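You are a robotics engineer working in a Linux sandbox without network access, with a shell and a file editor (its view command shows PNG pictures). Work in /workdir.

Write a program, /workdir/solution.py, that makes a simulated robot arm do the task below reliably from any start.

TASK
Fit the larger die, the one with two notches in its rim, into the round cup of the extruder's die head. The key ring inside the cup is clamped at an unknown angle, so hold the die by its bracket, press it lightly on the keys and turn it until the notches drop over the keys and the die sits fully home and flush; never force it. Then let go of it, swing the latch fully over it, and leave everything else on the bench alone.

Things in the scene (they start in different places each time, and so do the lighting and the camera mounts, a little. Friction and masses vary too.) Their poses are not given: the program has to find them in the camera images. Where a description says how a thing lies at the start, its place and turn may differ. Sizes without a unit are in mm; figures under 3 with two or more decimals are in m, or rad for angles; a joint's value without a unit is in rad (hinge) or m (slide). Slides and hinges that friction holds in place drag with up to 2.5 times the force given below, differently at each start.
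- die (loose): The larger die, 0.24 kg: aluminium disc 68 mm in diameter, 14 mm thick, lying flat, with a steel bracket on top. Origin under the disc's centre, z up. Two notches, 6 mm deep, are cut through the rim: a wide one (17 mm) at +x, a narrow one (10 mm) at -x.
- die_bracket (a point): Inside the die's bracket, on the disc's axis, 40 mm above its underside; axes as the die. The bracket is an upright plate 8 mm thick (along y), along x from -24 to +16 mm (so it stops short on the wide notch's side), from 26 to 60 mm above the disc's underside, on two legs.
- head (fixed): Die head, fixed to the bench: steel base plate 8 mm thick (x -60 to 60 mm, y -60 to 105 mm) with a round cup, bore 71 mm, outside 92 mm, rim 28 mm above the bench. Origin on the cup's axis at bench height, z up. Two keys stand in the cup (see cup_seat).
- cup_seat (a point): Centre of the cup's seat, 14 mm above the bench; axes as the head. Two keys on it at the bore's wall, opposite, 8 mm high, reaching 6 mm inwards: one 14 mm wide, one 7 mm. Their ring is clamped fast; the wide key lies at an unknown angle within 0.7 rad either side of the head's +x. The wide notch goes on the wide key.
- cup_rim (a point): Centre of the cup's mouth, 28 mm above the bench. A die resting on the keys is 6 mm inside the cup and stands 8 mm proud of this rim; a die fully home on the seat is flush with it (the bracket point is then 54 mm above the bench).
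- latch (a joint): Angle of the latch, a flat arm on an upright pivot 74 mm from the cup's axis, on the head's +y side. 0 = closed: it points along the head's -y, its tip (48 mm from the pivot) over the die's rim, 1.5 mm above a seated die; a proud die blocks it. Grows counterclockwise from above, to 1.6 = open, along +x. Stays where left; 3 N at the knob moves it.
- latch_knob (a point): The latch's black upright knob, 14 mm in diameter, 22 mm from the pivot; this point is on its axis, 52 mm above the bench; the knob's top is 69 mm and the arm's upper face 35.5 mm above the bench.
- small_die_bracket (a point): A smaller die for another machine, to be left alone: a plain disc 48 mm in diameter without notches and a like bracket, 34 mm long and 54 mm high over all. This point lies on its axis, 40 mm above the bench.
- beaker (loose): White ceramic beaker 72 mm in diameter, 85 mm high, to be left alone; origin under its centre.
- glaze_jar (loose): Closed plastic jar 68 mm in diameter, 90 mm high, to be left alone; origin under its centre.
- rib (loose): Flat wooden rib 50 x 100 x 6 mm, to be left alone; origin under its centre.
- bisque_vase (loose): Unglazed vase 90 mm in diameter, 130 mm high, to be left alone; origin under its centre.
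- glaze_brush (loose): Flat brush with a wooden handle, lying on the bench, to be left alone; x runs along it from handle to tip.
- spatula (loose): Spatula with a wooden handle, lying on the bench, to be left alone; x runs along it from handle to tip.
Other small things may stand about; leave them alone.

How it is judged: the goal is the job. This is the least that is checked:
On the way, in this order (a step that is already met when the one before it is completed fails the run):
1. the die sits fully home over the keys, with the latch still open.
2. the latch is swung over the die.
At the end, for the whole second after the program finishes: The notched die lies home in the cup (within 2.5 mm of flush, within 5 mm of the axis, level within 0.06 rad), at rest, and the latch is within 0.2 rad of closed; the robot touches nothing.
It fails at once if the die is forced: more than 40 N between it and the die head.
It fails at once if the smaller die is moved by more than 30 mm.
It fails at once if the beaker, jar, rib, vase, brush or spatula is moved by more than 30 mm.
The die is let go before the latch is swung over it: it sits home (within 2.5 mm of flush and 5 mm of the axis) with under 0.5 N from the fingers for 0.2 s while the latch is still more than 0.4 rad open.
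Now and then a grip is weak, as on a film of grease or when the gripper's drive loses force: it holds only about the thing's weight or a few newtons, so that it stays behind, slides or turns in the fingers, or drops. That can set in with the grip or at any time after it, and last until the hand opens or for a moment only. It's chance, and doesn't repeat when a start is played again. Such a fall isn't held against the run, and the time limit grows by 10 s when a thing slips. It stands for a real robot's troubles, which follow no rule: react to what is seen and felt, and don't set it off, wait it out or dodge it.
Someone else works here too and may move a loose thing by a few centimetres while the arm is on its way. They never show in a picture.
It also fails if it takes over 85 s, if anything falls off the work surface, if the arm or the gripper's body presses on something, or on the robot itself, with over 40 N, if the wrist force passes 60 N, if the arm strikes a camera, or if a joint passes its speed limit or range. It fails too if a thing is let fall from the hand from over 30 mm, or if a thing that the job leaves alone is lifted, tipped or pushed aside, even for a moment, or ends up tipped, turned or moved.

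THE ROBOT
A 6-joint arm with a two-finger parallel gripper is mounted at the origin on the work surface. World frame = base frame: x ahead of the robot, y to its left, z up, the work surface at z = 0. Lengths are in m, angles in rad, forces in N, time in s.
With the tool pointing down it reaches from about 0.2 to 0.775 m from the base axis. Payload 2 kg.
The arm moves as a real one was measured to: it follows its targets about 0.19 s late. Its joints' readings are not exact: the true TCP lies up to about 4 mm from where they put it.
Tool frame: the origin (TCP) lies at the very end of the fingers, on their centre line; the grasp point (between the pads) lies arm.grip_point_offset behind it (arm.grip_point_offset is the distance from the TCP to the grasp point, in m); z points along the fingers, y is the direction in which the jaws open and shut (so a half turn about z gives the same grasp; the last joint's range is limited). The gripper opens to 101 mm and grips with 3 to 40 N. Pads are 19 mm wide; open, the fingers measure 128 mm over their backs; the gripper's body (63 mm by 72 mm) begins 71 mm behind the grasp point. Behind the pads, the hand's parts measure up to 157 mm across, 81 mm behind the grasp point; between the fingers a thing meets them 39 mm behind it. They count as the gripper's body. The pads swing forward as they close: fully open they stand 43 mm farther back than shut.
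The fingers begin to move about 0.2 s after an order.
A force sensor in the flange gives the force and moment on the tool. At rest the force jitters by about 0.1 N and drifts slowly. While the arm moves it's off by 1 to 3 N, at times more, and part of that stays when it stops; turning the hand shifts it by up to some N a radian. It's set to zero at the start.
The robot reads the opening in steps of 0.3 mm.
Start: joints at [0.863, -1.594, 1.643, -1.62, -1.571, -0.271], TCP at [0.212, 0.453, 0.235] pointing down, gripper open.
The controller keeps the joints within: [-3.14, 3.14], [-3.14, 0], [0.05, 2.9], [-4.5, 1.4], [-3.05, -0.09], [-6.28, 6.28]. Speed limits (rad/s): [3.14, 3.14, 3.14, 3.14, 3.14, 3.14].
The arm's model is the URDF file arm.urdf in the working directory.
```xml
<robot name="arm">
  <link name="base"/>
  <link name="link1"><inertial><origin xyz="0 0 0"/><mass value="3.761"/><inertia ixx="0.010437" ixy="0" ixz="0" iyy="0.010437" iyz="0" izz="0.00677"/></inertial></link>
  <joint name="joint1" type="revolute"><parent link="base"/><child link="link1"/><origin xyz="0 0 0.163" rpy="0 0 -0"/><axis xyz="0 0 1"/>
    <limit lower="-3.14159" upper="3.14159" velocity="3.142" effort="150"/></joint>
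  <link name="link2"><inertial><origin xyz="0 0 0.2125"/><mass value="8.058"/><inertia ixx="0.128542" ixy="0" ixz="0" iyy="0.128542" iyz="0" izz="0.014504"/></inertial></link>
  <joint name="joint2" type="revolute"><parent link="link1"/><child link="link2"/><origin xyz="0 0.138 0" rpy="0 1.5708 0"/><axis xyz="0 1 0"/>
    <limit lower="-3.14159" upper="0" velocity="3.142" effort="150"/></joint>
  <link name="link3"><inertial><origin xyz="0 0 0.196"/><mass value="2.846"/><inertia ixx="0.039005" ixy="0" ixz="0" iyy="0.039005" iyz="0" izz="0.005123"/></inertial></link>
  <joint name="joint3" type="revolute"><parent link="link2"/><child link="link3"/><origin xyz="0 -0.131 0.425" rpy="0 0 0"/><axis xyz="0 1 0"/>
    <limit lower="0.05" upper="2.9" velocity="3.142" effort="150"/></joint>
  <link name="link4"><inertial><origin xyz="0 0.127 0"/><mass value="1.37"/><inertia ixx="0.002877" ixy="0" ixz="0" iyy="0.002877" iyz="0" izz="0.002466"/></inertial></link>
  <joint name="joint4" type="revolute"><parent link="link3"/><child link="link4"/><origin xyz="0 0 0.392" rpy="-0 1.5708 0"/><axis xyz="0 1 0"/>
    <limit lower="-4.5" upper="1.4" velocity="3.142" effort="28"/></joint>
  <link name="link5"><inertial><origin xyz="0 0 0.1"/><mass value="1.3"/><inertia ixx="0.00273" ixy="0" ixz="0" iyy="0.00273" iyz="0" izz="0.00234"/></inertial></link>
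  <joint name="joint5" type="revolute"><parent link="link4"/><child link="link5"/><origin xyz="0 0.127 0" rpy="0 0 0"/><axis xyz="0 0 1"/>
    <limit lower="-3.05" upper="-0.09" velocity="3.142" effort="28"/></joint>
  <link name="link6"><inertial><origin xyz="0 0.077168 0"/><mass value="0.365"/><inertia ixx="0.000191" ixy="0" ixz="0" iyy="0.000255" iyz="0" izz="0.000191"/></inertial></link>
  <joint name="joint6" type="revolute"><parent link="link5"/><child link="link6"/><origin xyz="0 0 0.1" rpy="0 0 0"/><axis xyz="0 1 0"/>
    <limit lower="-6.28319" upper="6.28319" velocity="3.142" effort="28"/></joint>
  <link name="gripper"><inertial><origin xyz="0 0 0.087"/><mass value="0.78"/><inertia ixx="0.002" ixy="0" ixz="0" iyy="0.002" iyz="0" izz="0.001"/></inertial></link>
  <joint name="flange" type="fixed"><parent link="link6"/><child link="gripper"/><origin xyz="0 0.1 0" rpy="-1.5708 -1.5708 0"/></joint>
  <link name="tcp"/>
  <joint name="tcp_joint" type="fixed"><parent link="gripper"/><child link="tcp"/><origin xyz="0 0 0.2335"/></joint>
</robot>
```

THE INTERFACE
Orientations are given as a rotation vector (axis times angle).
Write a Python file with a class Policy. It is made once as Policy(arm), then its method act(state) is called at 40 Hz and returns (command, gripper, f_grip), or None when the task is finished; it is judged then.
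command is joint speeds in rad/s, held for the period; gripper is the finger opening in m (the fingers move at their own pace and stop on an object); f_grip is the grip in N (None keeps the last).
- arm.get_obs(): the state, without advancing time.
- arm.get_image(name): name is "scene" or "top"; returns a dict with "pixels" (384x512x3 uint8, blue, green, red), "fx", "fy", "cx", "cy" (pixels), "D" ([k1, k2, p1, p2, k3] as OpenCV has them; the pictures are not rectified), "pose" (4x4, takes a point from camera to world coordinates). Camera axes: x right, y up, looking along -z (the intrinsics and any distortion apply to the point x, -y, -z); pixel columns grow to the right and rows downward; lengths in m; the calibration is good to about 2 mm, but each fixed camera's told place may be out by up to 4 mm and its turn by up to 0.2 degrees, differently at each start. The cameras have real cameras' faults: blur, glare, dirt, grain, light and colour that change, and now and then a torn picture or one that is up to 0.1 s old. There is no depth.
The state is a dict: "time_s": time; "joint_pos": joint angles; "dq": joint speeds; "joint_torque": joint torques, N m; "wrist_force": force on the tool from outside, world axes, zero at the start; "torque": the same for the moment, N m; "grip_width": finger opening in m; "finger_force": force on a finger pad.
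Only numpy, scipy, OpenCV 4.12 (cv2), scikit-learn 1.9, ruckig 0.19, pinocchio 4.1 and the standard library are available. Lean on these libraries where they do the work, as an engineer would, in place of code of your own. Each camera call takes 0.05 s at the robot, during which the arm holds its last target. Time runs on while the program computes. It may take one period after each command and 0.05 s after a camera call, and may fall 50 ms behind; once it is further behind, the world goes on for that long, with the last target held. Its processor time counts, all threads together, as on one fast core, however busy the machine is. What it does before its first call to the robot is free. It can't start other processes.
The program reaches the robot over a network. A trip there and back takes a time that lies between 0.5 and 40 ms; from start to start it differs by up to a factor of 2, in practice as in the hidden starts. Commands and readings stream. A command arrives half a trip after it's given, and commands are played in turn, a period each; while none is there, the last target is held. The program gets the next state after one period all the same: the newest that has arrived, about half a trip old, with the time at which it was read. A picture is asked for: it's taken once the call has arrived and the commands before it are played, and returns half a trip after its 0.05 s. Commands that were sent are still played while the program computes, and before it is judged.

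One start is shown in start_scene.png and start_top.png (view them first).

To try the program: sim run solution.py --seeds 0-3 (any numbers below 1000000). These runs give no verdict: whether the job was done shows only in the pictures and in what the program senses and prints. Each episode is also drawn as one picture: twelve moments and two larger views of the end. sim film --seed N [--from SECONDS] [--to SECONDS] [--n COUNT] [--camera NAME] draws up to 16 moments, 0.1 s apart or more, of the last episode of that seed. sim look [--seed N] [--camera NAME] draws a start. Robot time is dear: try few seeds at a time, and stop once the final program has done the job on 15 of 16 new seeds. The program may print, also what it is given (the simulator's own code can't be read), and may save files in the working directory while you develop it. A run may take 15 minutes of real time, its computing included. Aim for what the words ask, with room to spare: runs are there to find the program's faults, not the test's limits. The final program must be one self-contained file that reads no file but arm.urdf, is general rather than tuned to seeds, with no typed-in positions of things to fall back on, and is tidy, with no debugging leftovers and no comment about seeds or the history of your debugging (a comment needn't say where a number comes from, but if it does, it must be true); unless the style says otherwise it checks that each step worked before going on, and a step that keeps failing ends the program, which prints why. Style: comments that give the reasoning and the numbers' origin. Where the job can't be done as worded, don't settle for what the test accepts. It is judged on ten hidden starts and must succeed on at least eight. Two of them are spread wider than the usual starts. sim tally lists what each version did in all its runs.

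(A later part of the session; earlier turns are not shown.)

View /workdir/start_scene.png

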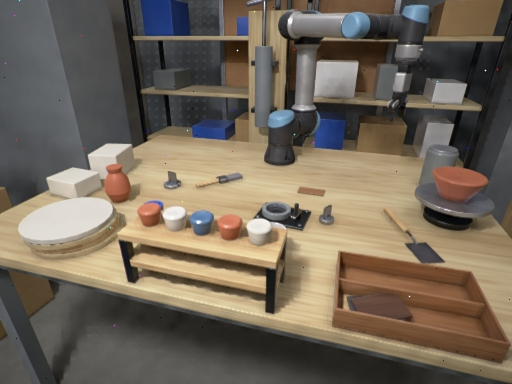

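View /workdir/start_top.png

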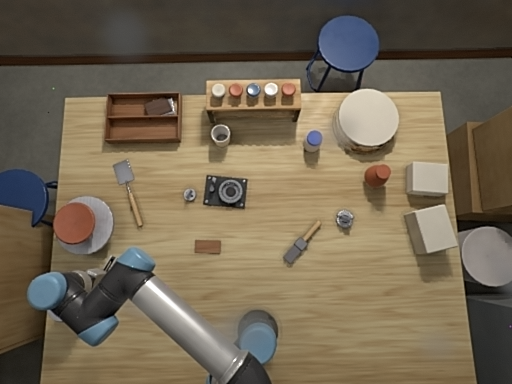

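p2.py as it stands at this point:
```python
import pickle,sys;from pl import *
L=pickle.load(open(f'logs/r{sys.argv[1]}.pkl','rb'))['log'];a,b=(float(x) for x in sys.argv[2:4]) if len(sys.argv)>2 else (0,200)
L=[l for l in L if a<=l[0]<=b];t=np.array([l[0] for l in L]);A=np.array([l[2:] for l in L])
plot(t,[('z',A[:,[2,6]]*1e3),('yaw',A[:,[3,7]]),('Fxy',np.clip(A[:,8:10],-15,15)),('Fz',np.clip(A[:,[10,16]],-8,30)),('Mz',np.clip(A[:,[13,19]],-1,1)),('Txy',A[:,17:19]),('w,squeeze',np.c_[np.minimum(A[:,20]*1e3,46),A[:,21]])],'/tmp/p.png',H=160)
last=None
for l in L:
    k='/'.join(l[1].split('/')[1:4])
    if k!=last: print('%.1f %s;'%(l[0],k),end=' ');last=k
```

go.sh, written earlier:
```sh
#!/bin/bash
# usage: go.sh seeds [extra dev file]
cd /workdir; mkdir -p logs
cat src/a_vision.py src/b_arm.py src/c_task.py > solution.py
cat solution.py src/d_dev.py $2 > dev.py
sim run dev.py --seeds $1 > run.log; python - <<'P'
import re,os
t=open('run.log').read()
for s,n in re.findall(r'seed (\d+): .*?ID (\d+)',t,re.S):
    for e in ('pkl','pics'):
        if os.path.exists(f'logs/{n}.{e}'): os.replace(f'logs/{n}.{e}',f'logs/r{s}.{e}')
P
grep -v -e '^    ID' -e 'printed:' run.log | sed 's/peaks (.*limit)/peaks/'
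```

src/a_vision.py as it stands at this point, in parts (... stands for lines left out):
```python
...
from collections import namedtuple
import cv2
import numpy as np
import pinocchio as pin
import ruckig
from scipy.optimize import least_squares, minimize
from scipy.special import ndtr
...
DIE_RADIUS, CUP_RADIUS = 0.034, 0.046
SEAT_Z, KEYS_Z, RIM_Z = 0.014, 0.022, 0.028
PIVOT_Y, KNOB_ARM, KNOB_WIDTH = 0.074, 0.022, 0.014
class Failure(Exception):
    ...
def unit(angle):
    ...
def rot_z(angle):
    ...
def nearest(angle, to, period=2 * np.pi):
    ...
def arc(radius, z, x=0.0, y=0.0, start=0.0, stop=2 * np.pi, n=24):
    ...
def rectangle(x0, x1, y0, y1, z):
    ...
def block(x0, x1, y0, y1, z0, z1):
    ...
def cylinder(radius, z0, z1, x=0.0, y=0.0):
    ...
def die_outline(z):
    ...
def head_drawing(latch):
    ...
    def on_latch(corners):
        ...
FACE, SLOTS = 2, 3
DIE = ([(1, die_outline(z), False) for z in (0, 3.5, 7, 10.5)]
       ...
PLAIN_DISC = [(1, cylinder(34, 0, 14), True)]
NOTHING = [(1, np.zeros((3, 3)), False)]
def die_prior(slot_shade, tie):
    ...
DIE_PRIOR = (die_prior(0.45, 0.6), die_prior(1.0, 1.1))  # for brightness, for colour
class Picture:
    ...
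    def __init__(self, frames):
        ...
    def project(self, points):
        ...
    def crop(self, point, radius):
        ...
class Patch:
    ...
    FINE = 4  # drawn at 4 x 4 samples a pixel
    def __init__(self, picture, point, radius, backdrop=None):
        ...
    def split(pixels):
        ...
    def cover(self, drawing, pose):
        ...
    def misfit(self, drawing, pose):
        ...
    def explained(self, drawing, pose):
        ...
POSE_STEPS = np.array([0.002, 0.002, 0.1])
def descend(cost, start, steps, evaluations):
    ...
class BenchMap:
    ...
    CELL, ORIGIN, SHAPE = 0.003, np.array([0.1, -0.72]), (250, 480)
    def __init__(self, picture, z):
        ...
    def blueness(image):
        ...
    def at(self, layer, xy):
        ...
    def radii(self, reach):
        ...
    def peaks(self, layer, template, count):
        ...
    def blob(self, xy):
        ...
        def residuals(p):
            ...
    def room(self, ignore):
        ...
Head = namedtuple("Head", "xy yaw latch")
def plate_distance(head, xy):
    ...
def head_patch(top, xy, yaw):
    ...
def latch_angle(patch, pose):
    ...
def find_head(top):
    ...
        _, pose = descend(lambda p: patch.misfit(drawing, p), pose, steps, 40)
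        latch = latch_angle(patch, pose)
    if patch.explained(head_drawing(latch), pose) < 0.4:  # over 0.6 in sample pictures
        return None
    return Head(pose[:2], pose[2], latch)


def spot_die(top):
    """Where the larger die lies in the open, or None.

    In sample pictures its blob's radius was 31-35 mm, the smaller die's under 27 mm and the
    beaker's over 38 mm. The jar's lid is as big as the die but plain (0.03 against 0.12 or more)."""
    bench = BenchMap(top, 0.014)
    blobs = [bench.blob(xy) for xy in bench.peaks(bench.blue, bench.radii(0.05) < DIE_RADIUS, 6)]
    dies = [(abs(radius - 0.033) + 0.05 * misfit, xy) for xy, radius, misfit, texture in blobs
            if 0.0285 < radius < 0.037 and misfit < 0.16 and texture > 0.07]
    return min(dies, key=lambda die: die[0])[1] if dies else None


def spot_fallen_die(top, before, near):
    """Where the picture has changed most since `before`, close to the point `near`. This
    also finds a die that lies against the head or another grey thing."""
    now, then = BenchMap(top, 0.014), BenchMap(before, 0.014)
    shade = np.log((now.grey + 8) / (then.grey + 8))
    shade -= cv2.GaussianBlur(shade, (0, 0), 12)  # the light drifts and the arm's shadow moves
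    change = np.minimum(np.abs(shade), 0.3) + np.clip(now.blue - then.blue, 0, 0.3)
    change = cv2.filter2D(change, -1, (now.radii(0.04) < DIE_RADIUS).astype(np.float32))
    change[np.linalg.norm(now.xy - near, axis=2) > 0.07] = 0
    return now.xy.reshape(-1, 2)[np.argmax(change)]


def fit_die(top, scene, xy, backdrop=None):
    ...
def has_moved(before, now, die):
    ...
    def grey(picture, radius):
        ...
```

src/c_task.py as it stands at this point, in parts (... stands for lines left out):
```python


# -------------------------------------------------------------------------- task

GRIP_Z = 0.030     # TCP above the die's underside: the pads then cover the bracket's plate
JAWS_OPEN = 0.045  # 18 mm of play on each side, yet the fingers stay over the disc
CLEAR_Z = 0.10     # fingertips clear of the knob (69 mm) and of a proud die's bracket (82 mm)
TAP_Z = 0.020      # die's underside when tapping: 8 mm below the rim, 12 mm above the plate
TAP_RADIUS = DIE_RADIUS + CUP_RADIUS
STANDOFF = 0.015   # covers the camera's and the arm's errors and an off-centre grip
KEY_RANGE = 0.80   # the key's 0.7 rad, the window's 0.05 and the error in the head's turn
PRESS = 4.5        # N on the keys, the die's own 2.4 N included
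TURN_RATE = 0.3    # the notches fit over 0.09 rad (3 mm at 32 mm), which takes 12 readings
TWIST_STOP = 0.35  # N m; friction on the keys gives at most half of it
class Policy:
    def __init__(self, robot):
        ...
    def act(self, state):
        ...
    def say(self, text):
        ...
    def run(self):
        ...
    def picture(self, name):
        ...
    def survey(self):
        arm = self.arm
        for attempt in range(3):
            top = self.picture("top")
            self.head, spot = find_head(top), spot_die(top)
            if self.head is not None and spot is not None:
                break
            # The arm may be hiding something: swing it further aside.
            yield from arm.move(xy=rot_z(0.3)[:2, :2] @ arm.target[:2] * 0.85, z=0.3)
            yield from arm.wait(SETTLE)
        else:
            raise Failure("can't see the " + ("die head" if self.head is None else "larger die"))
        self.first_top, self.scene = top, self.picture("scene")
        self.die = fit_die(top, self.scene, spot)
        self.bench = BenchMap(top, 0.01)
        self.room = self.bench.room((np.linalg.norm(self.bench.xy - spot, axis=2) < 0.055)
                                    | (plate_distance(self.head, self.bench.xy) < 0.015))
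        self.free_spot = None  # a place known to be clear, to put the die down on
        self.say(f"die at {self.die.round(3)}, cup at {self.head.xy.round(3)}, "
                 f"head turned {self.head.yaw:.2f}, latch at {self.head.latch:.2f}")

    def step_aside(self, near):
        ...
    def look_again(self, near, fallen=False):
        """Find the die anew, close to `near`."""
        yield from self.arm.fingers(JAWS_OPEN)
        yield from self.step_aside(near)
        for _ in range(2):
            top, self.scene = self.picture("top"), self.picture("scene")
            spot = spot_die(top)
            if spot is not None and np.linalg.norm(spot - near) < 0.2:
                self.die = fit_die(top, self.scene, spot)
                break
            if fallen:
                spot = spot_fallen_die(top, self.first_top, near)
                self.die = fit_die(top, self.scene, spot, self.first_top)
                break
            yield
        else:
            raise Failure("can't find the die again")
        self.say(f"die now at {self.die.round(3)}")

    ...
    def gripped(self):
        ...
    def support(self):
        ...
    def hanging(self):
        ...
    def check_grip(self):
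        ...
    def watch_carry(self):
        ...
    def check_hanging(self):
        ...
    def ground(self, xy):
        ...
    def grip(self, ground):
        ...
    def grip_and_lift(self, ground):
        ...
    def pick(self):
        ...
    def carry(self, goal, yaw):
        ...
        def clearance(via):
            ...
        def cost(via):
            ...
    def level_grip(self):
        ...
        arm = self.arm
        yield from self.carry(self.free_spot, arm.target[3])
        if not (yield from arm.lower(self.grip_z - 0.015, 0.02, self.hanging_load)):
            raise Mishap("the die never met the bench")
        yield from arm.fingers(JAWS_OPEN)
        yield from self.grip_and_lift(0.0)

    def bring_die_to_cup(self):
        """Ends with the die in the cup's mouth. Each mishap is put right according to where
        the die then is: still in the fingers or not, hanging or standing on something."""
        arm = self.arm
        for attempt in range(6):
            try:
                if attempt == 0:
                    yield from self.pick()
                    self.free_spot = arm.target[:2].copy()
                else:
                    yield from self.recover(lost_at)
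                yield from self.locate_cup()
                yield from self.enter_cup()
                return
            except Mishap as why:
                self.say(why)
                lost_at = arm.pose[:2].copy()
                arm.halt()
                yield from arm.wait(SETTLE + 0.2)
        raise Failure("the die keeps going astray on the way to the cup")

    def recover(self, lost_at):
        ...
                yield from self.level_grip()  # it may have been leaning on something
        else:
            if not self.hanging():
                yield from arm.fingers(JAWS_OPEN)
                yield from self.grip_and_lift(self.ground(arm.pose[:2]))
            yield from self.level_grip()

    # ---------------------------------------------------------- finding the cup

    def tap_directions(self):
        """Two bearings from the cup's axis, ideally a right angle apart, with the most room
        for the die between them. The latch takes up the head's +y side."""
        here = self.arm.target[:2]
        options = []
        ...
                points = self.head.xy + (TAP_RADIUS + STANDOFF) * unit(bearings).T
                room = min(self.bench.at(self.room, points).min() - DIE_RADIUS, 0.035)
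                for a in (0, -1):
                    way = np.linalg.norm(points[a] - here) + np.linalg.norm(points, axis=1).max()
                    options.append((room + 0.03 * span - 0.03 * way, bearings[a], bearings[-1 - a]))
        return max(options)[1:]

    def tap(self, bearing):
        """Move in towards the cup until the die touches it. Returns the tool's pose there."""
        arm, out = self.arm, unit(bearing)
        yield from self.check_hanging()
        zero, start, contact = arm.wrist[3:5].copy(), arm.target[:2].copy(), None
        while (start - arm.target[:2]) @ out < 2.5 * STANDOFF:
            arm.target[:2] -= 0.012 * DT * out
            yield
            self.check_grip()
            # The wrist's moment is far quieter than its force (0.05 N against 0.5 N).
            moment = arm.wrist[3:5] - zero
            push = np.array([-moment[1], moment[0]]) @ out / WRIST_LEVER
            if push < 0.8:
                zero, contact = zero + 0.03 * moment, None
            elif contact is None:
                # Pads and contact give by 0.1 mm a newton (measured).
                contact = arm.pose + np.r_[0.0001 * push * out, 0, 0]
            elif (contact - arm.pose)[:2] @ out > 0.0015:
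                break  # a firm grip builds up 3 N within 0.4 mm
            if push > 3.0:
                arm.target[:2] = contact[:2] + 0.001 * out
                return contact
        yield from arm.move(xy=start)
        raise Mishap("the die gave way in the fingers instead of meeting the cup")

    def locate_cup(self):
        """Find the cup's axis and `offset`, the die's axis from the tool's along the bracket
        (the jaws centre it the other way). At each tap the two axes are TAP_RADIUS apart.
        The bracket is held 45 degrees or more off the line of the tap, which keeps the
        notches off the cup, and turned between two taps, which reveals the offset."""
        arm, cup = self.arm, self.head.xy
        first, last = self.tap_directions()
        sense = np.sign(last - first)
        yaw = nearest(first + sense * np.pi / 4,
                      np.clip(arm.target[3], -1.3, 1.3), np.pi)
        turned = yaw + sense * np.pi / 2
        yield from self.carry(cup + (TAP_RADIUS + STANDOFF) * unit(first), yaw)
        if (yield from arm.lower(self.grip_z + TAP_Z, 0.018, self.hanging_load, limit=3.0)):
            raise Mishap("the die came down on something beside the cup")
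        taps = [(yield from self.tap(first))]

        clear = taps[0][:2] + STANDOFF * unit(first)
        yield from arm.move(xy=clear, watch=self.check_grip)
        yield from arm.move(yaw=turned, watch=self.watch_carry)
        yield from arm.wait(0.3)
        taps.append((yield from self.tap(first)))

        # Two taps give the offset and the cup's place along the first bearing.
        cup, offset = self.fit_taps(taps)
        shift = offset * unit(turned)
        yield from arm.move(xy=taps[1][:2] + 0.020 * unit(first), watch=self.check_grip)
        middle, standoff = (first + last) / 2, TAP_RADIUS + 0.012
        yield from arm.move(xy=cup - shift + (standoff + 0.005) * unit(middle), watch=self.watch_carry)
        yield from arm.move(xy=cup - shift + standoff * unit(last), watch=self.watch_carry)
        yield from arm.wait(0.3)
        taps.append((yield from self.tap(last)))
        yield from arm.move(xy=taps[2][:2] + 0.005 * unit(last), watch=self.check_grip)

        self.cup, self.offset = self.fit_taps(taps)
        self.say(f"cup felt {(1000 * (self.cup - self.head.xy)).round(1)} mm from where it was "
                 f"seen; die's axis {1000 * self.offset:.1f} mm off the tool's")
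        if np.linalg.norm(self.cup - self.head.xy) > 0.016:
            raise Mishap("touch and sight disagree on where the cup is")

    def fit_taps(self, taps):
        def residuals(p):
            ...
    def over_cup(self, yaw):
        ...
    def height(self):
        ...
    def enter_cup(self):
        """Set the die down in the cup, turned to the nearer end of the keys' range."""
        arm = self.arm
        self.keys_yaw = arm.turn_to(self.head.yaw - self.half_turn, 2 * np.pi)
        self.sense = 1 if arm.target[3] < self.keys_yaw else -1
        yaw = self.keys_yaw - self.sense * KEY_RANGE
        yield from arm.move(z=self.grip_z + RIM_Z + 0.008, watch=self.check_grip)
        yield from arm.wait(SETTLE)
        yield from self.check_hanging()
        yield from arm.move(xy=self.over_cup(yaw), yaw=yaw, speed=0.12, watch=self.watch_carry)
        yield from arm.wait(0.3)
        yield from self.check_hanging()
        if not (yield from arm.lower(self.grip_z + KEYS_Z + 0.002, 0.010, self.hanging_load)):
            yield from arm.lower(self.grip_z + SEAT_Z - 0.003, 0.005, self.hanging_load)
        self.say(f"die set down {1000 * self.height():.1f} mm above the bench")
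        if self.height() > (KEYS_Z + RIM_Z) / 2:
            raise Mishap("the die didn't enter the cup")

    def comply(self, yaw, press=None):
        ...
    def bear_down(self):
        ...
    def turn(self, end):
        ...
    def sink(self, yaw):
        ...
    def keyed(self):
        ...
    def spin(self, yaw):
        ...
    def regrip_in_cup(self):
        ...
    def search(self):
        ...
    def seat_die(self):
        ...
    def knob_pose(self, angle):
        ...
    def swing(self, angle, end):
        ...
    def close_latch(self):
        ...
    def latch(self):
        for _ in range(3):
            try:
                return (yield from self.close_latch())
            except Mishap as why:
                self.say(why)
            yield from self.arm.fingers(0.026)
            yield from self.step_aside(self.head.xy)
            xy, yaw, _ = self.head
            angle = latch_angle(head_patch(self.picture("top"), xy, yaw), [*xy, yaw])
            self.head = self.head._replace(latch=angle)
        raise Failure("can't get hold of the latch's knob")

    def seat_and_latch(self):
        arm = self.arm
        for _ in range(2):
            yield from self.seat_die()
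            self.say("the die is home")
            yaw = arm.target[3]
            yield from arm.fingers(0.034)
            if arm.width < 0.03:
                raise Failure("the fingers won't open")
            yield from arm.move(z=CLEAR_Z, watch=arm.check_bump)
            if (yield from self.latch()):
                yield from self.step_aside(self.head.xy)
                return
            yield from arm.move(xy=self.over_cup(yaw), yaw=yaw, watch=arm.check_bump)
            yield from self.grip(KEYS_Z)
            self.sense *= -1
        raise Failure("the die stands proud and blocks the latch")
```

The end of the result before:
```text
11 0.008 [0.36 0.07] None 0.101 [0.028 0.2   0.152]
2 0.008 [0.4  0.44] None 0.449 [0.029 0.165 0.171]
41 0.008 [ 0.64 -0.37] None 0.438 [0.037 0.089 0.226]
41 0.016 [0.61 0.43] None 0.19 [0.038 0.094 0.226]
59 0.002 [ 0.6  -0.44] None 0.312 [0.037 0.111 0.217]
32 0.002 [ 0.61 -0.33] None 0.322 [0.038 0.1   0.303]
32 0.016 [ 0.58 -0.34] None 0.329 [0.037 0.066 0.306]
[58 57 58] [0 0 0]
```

```bash
cd /workdir; python - <<'E'
t=open('src/a_vision.py').read()
a=t.index("def spot_die");b=t.index("def spot_fallen_die")
t=t[:a]+'''def spot_die(top, near=None, lenient=False):
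    """Where the larger die lies (within 0.1 m of `near`, if that is given), or None.

    In sample pictures its blob's radius was 31-35 mm, the smaller die's under 27 mm and the
    beaker's over 38 mm. The jar's lid is as big as the die but plain (texture 0.03 against
    0.12 or more). `lenient` allows for a neighbour that blurs into the die's outline."""
    bench = BenchMap(top, 0.014)
    spots = bench.peaks(bench.blue, bench.radii(0.05) < DIE_RADIUS, 6 if near is None else 20)
    blobs = [bench.blob(xy) for xy in spots if near is None or np.linalg.norm(xy - near) < 0.1]
    error, worst = (0.0055, 0.25) if lenient else (0.004, 0.16)
    dies = [(abs(radius - 0.033) + 0.05 * misfit, xy) for xy, radius, misfit, texture in blobs
            if abs(radius - 0.033) < error and misfit < worst and texture > 0.07]
    return min(dies, key=lambda die: die[0])[1] if dies else None


'''+t[b:]
open('src/a_vision.py','w').write(t)
t=open('src/c_task.py').read()
t=t.replace("find_head(top), spot_die(top)","find_head(top), spot_die(top, lenient=attempt > 0)")
t=t.replace('''        for _ in range(2):
            top, self.scene = self.picture("top"), self.picture("scene")
            spot = spot_die(top)
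            if spot is not None and np.linalg.norm(spot - near) < 0.2:''','''        for attempt in range(3):
            top, self.scene = self.picture("top"), self.picture("scene")
            spot = spot_die(top, near if attempt < 2 else None, lenient=attempt == 1)
            if spot is not None:''')
open('src/c_task.py','w').write(t)
E
./go.sh 100-107
```

```text
seed 100: ran (43.08 s, 0.71 s of it while the program computed)
  peaks: {'wrist_N': 8.49, 'joint_speed': 0.63}
      0.0 s  die at [0.568 0.384 0.624], cup at [ 0.536 -0.095], head turned -0.28, latch at 1.35
     21.5 s  cup felt [0.5 6.6] mm from where it was seen; die's axis 3.7 mm off the tool's
     25.8 s  die set down 22.0 mm above the bench
     29.3 s  the die dropped 7.8 mm
     29.3 s  the die is home
     41.8 s  done: the die is home and latched
seed 101: ran (43.1 s, 0.6 s of it while the program computed)
  peaks: {'wrist_N': 7.32, 'joint_speed': 0.63}
      0.0 s  die at [0.452 0.237 4.052], cup at [ 0.624 -0.1  ], head turned 0.05, latch at 1.50
     20.3 s  cup felt [-2.2  0.2] mm from where it was seen; die's axis -2.2 mm off the tool's
     24.5 s  die set down 21.9 mm above the bench
     29.3 s  the die dropped 7.7 mm
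     29.3 s  the die is home
     41.8 s  done: the die is home and latched
seed 102: ran (73.07 s, 1.18 s of it while the program computed)
  peaks: {'wrist_N': 21.48, 'joint_speed': 0.65}; upsets: ['die was moved 26 mm at 2.9 s']
      0.0 s  die at [ 0.575 -0.301  4.355], cup at [0.545 0.094], head turned -0.18, latch at 1.15
      4.1 s  the die seems to have been moved
      6.8 s  die now at [ 0.551 -0.293  4.332]
     25.2 s  cup felt [-6.2 -4.3] mm from where it was seen; die's axis -3.9 mm off the tool's
     29.0 s  die set down 26.8 mm above the bench
     29.0 s  the die didn't enter the cup
     52.9 s  cup felt [-6.1 -4. ] mm from where it was seen; die's axis -3.6 mm off the tool's
     57.2 s  die set down 22.1 mm above the bench
     60.0 s  the die dropped 7.9 mm
     60.0 s  the die is home
     71.7 s  done: the die is home and latched
seed 103: ran (51.81 s, 0.74 s of it while the program computed)
  peaks: {'wrist_N': 8.43, 'joint_speed': 0.79}; upsets: ['die was moved 18 mm at 3.0 s']
      0.0 s  die at [ 0.403 -0.38   2.68 ], cup at [ 0.563 -0.01 ], head turned 0.22, latch at 1.10
      4.2 s  the die seems to have been moved
      7.1 s  die now at [ 0.402 -0.397  2.701]
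     26.6 s  cup felt [-2.5 -7. ] mm from where it was seen; die's axis -1.6 mm off the tool's
     30.8 s  die set down 22.1 mm above the bench
     38.3 s  the die dropped 7.7 mm
     38.3 s  the die is home
     50.5 s  done: the die is home and latched
seed 104: ran (42.82 s, 0.43 s of it while the program computed)
  peaks: {'wrist_N': 8.67, 'joint_speed': 0.63}
      0.0 s  die at [ 0.488 -0.23   0.367], cup at [ 0.526 -0.009], head turned -0.22, latch at 1.40
     20.9 s  cup felt [ 3.2 -0.5] mm from where it was seen; die's axis 2.0 mm off the tool's
     24.9 s  die set down 22.1 mm above the bench
     29.4 s  the die dropped 7.8 mm
     29.4 s  the die is home
     41.5 s  done: the die is home and latched
seed 105: ran (49.44 s, 0.64 s of it while the program computed)
  peaks: {'wrist_N': 9.27, 'joint_speed': 0.63}; upsets: ['die was moved 29 mm at 1.8 s']
      0.0 s  die at [0.551 0.432 1.971], cup at [ 0.509 -0.017], head turned -0.01, latch at 1.20
      2.9 s  the die seems to have been moved
      6.0 s  die now at [0.573 0.45  1.956]
     25.8 s  cup felt [-6.  -5.9] mm from where it was seen; die's axis -4.5 mm off the tool's
     30.0 s  die set down 22.1 mm above the bench
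     36.2 s  the die dropped 7.7 mm
     36.2 s  the die is home
     48.1 s  done: the die is home and latched
seed 106: ran (45.87 s, 0.6 s of it while the program computed)
  peaks: {'wrist_N': 9.36, 'joint_speed': 0.74}
      0.0 s  die at [0.579 0.357 2.59 ], cup at [ 0.547 -0.074], head turned -0.02, latch at 1.15
      7.9 s  the die stayed behind: gripping again
     24.6 s  cup felt [-1.   3.1] mm from where it was seen; die's axis 2.2 mm off the tool's
     28.9 s  die set down 22.0 mm above the bench
     32.3 s  the die dropped 7.7 mm
     32.3 s  the die is home
     44.5 s  done: the die is home and latched
seed 107: ran (45.33 s, 0.46 s of it while the program computed)
  peaks: {'wrist_N': 8.36, 'joint_speed': 0.78}
      0.0 s  die at [ 0.5   -0.301  5.799], cup at [0.489 0.027], head turned 0.15, latch at 1.10
     21.9 s  cup felt [-2.9  6.4] mm from where it was seen; die's axis 6.5 mm off the tool's
     26.6 s  die set down 22.0 mm above the bench
     32.1 s  the die dropped 7.8 mm
     32.1 s  the die is home
     44.0 s  done: the die is home and latched
seed 100 drawn, picture: /workdir/pics/film_80_100.png
seed 101 drawn, picture: /workdir/pics/film_80_101.png
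seed 102 drawn, picture: /workdir/pics/film_80_102.png
seed 103 drawn, picture: /workdir/pics/film_80_103.png
seed 104 drawn, picture: /workdir/pics/film_80_104.png
seed 105 drawn, picture: /workdir/pics/film_80_105.png
seed 106 drawn, picture: /workdir/pics/film_80_106.png
seed 107 drawn, picture: /workdir/pics/film_80_107.png
8 run
```

```bash
cd /workdir; python p2.py 102 9 42; cp /tmp/p.png /tmp/p102.png; echo; python p2.py 106 5 14
```

View /tmp/p102.png

View /tmp/p.png

View /workdir/pics/film_80_102.png

```text
9.2 pick/move; 9.6 pick/wait; 9.8 pick/grip_and_lift/grip; 12.8 pick/grip_and_lift/move; 13.1 pick/grip_and_lift/wait; 13.8 locate_cup/carry/move; 16.0 locate_cup/carry/wait; 16.3 locate_cup/lower; 17.7 locate_cup/tap; 19.2 locate_cup/move; 20.9 locate_cup/wait; 21.1 locate_cup/tap; 22.2 locate_cup/move; 23.9 locate_cup/wait; 24.2 locate_cup/tap; 25.0 locate_cup/move; 25.2 enter_cup/move; 25.6 enter_cup/wait; 26.1 enter_cup/move; 27.6 enter_cup/wait; 27.9 enter_cup/lower; 29.0 wait; 29.7 recover/fingers/wait; 30.3 recover/grip_and_lift/grip; 31.7 recover/grip_and_lift/move; 32.0 recover/grip_and_lift/wait; 32.7 recover/level_grip/carry; 36.1 recover/level_grip/lower; 38.2 recover/level_grip/fingers; 38.9 recover/level_grip/grip_and_lift; 40.9 locate_cup/carry/move; 
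5.0 pick/grip_and_lift/grip; 6.9 pick/grip_and_lift/move; 7.2 pick/grip_and_lift/wait; 7.9 pick/grip_and_lift/fingers; 8.5 pick/grip_and_lift/grip; 10.2 pick/grip_and_lift/move; 10.5 pick/grip_and_lift/wait; 11.2 locate_cup/carry/move;
```

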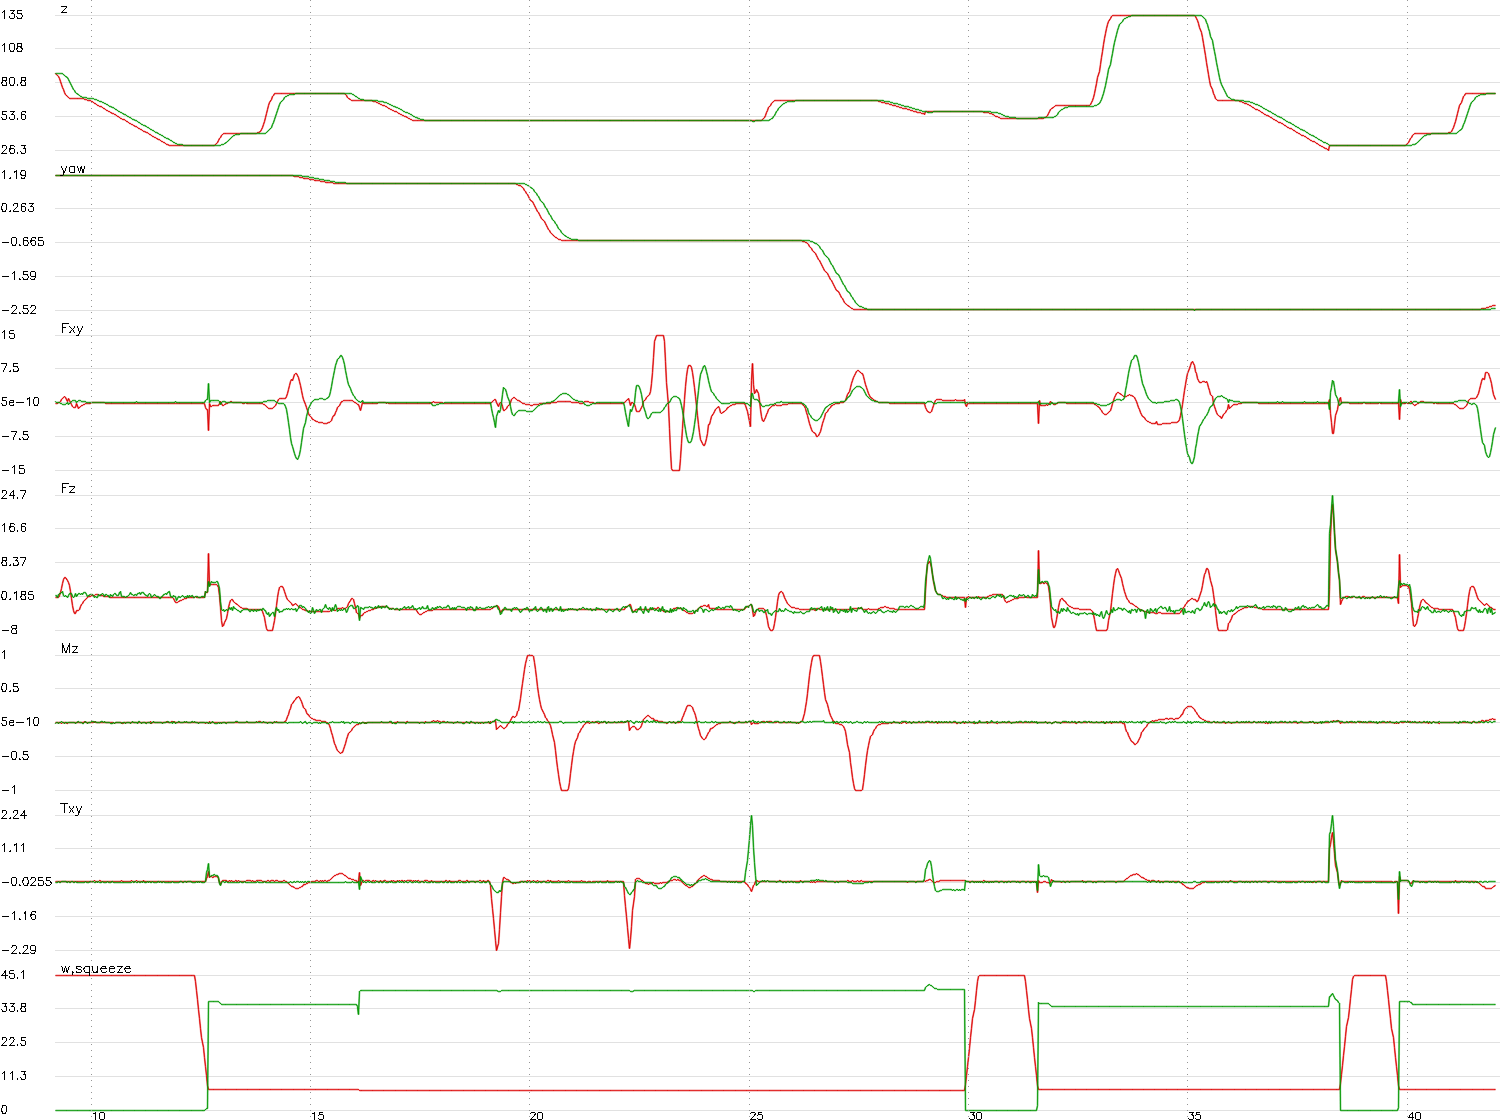

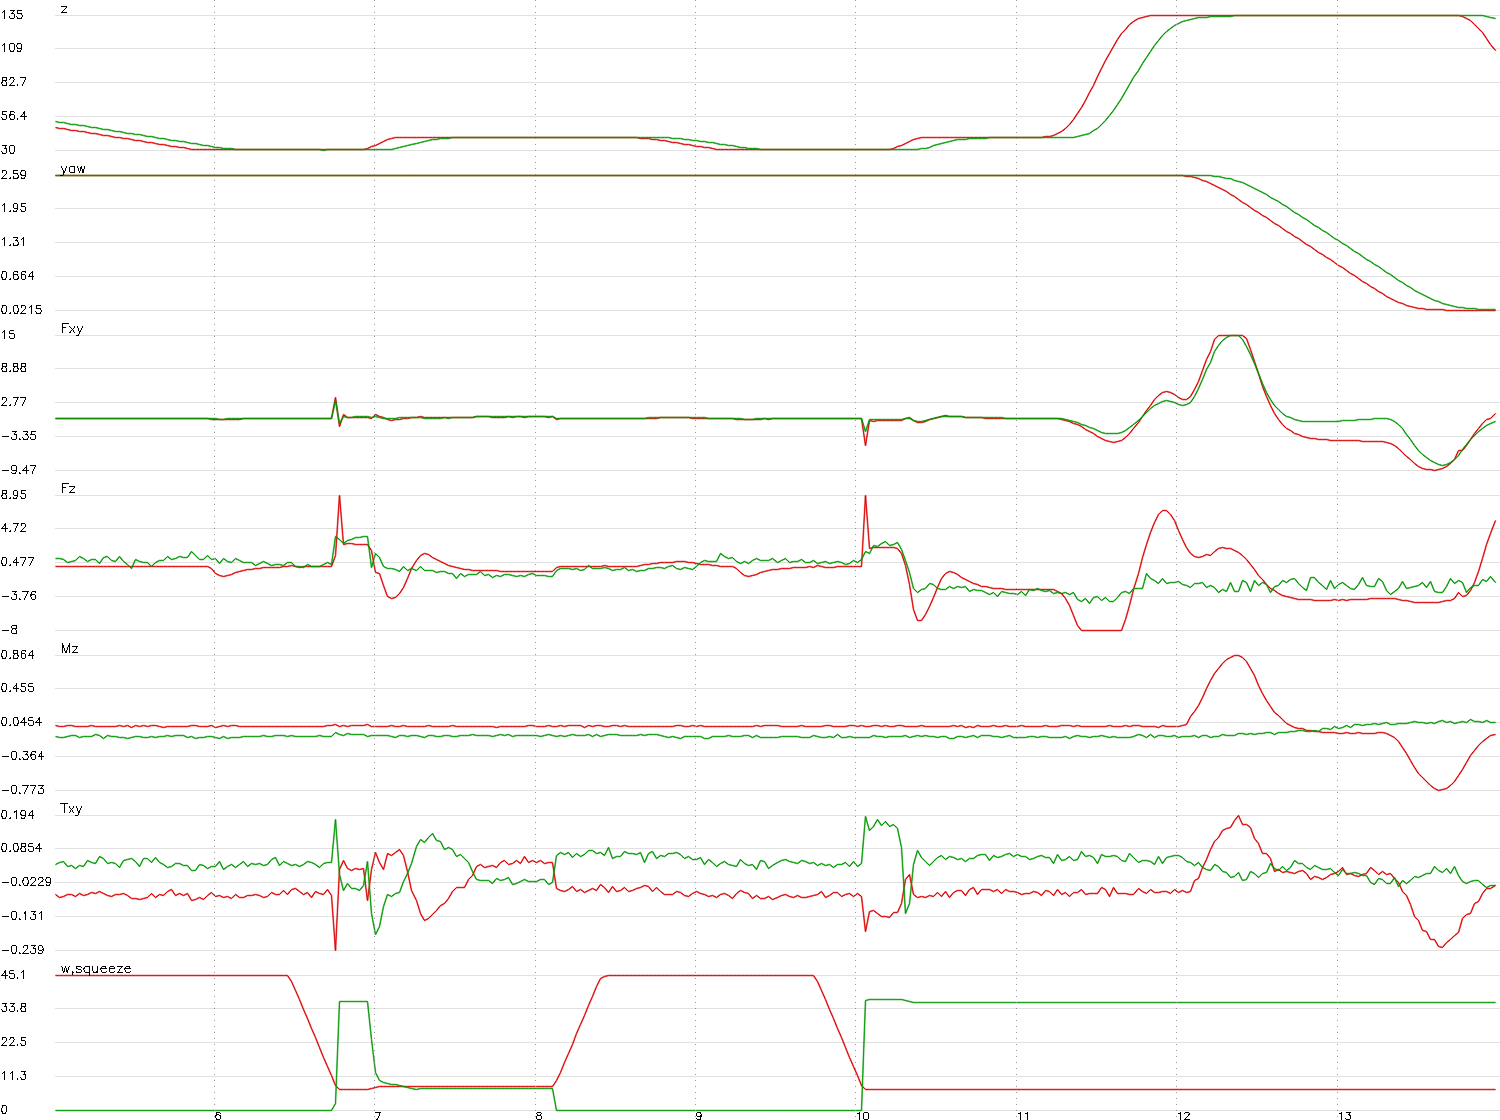

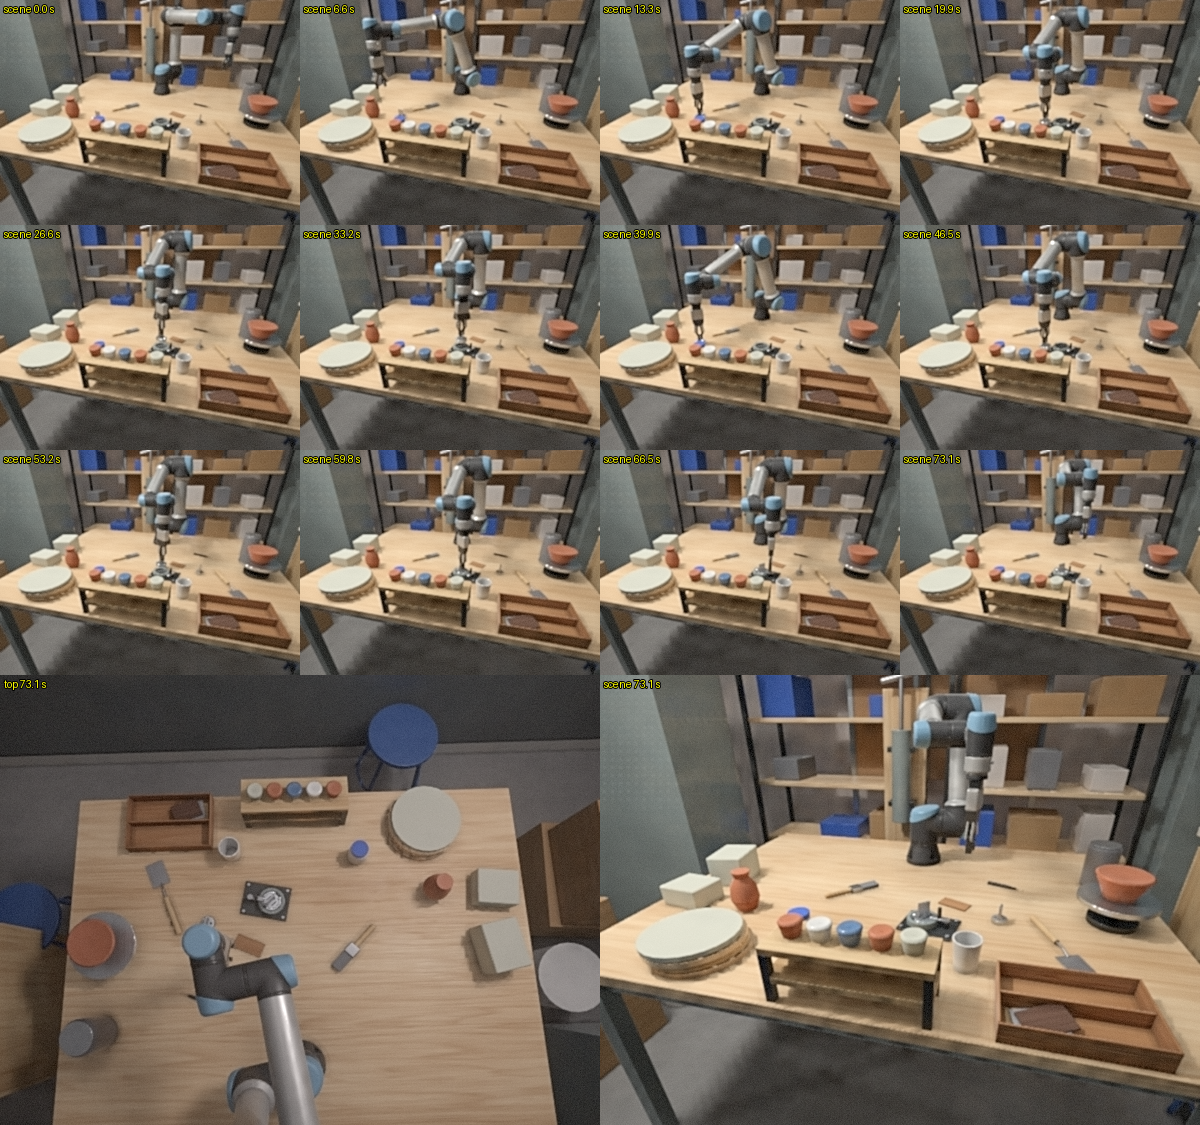

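```bash
cd /workdir; python - <<'E'
t=open('src/c_task.py').read()
a=t.index("    def tap(self");b=t.index("    def locate_cup")
t=t[:a]+'''    def feel(self, out, reach):
        """Move the hanging die against the direction `out`, by `reach` at most. Returns the
        tool's pose where it met something firm, or None if it didn't or the grip gave way."""
        arm = self.arm
        yield from self.check_hanging()
        zero, start, contact = arm.wrist[3:5].copy(), arm.target[:2].copy(), None
        while (start - arm.pose[:2]) @ out < reach:
            arm.target[:2] -= 0.012 * DT * out
            yield
            self.watch_carry()
            # The wrist's moment is far quieter than its force (0.05 N against 0.5 N).
            moment = arm.wrist[3:5] - zero
            push = np.array([-moment[1], moment[0]]) @ out / WRIST_LEVER
            if push < 0.8:
                zero, contact = zero + 0.03 * moment, None
            elif contact is None:
                # Pads and contact give by 0.1 mm a newton (measured).
                contact = arm.pose + np.r_[0.0001 * push * out, 0, 0]
            elif (contact - arm.pose)[:2] @ out > 0.0015:
                break  # a firm grip builds up 3 N within 0.4 mm
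            if push > 3.0:
                arm.target[:2] = contact[:2] + 0.001 * out
                return contact
        yield from arm.move(xy=start)
        return None

    def tap(self, bearing):
        """Touch the cup's outside with the die, coming from this bearing."""
        contact = yield from self.feel(unit(bearing), 2.3 * STANDOFF)
        if contact is None:
            raise Mishap("the die didn't meet the cup firmly")
        return contact

'''+t[b:]
t=t.replace('''        if self.height() > (KEYS_Z + RIM_Z) / 2:
            raise Mishap("the die didn't enter the cup")
''','''        if self.height() < (KEYS_Z + RIM_Z) / 2:
            return
        # It is on the rim, or it has slid down in the fingers and the height misleads. If it
        # is inside, the bore's wall stops it on both sides within the 3 mm of play.
        yield from arm.move(z=arm.target[2] + 0.0015)
        for side in (1, -1):
            yield from arm.wait(0.3)
            if (yield from self.feel(side * unit(yaw), 0.004)) is None:
                raise Mishap("the die didn't enter the cup")
        yield from arm.move(xy=self.over_cup(yaw))
        yield from arm.lower(arm.target[2] - 0.004, 0.005, self.hanging_load)
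''')
t=t.replace("TAP_Z, 0.018,","TAP_Z, 0.014,")
t=t.replace('''                yield from self.step_aside(self.head.xy)
                return
''','''                if self.time < TIME_LIMIT - 5:
                    yield from self.step_aside(self.head.xy)
                yield from arm.wait(SETTLE)
                return
''')
t=t.replace("GRIP_Z = 0.030 ","TIME_LIMIT = 85.0\nGRIP_Z = 0.030 ")
a=t.index("    def bring_die_to_cup");b=t.index("    # ---------------------------------------------------------- finding")
t=t[:a]+'''    def recover(self):
        """Get a sound, level grip again. What that takes depends on where the die is: still
        in the fingers or not, hanging or standing on something."""
        arm, lost_at = self.arm, self.arm.pose[:2].copy()
        yield from arm.wait(SETTLE + 0.2)
        if self.free_spot is None:  # the first pick failed
            yield from self.look_again(self.die[:2])
            yield from self.pick()
        elif not self.gripped():
            yield from self.look_again(lost_at, fallen=True)
            yield from self.pick()
            xy = self.die[:2]
            if min(self.bench.at(self.room, xy), plate_distance(self.head, xy)) < 0.042:
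                yield from self.level_grip()  # it may have been leaning on something
        else:
            if not self.hanging():
                yield from arm.fingers(JAWS_OPEN)
                yield from self.grip_and_lift(self.ground(arm.pose[:2]))
            yield from self.level_grip()

    def bring_die_to_cup(self):
        """Ends with the die held in the cup's mouth."""
        for attempt in range(6):
            try:
                yield from (self.recover() if attempt else self.pick())
                if self.free_spot is None:
                    self.free_spot = self.arm.target[:2].copy()
                yield from self.locate_cup()
                yield from self.enter_cup()
                return
            except Mishap as why:
                self.say(why)
                self.arm.halt()
        raise Failure("the die keeps going astray on the way to the cup")

'''+t[b:]
open('src/c_task.py','w').write(t)
E
cat >> f2.py <<'E'
_sd=_P.seat_die
def seat_die(s):
    if _pick(s)[1]=='fakehome' and s.f0 is None:
        s.f0=1e9; s.on=False; print('INJECT fake home'); return
    yield from _sd(s)
_P.seat_die=seat_die
E
cat > plan.txt <<'E'
[((.637,-.075),1.0,'locate_cup/carry/wait',0.),((.594,-.074),1.0,'enter_cup/wait',.55),((.458,-.122),.06,'locate_cup/tap',.1),((.538,.106),0,'fakehome',0)]
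E
./go.sh 9-12 f2.py
```

```text
seed 9: ran (64.77 s, 0.72 s of it while the program computed)
  peaks: {'wrist_N': 18.29, 'joint_speed': 0.79}; upsets: ['die was moved 22 mm at 2.0 s']
      0.0 s  die at [0.587 0.185 2.445], cup at [ 0.637 -0.075], head turned 0.17, latch at 1.45
      3.0 s  the die seems to have been moved
      5.8 s  die now at [0.567 0.174 8.752]
    INJECT 1.0 locate_cup/carry/wait 15.9
     17.2 s  the die came down on something beside the cup
     41.6 s  cup felt [-7.1 -0.7] mm from where it was seen; die's axis 0.4 mm off the tool's
     45.8 s  die set down 22.0 mm above the bench
     50.6 s  the die dropped 7.8 mm
     50.6 s  the die is home
     63.5 s  done: the die is home and latched
seed 10: ran (91.01 s, 2.48 s of it while the program computed)
  peaks: {'wrist_N': 28.75, 'joint_speed': 0.75}
      0.0 s  die at [0.468 0.296 6.718], cup at [ 0.593 -0.074], head turned -0.22, latch at 1.15
     20.7 s  cup felt [-0.6  1.2] mm from where it was seen; die's axis -3.0 mm off the tool's
    INJECT 1.0 enter_cup/wait 21.7
     23.1 s  the die's weight has gone
     26.7 s  die now at [ 0.544 -0.041  9.176]
     33.0 s  the jaws closed to -0 mm, not on the bracket
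     36.8 s  die now at [ 0.503 -0.151  6.733]
     51.8 s  the die stayed behind: gripping again
     68.5 s  cup felt [-0.6  1.2] mm from where it was seen; die's axis -1.2 mm off the tool's
     73.0 s  die set down 21.9 mm above the bench
     78.8 s  the die dropped 7.8 mm
     78.8 s  the die is home
     89.6 s  done: the die is home and latched
seed 11: ran (64.87 s, 0.68 s of it while the program computed)
  peaks: {'wrist_N': 13.12, 'joint_speed': 0.64}
      0.0 s  die at [ 0.457 -0.252  1.592], cup at [ 0.458 -0.122], head turned -0.27, latch at 1.45
    INJECT 0.06 locate_cup/tap 12.1
     14.9 s  the die's weight has gone
     37.9 s  cup felt [3.6 1.4] mm from where it was seen; die's axis -0.3 mm off the tool's
     43.4 s  die set down 22.1 mm above the bench
     50.7 s  the die dropped 7.8 mm
     50.7 s  the die is home
     63.5 s  done: the die is home and latched
seed 12: ran (45.21 s, 0.57 s of it while the program computed)
  peaks: {'wrist_N': 20.73, 'joint_speed': 0.68}
      0.0 s  die at [0.53  0.425 2.069], cup at [0.538 0.106], head turned -0.19, latch at 1.15
     20.1 s  cup felt [-3.1 -2.5] mm from where it was seen; die's axis -0.7 mm off the tool's
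     23.9 s  die set down 26.1 mm above the bench
    INJECT fake home
     26.2 s  the die is home
     33.3 s  the latch is blocked at 0.13 rad: opening it again
     41.0 s  no drop over the keys' range: trying the die the other way round
     43.4 s  giving up: bumped into something
seed 9 drawn, picture: /workdir/pics/film_84_9.png
seed 10 drawn, picture: /workdir/pics/film_84_10.png
seed 11 drawn, picture: /workdir/pics/film_84_11.png
seed 12 drawn, picture: /workdir/pics/film_84_12.png
4 run
```

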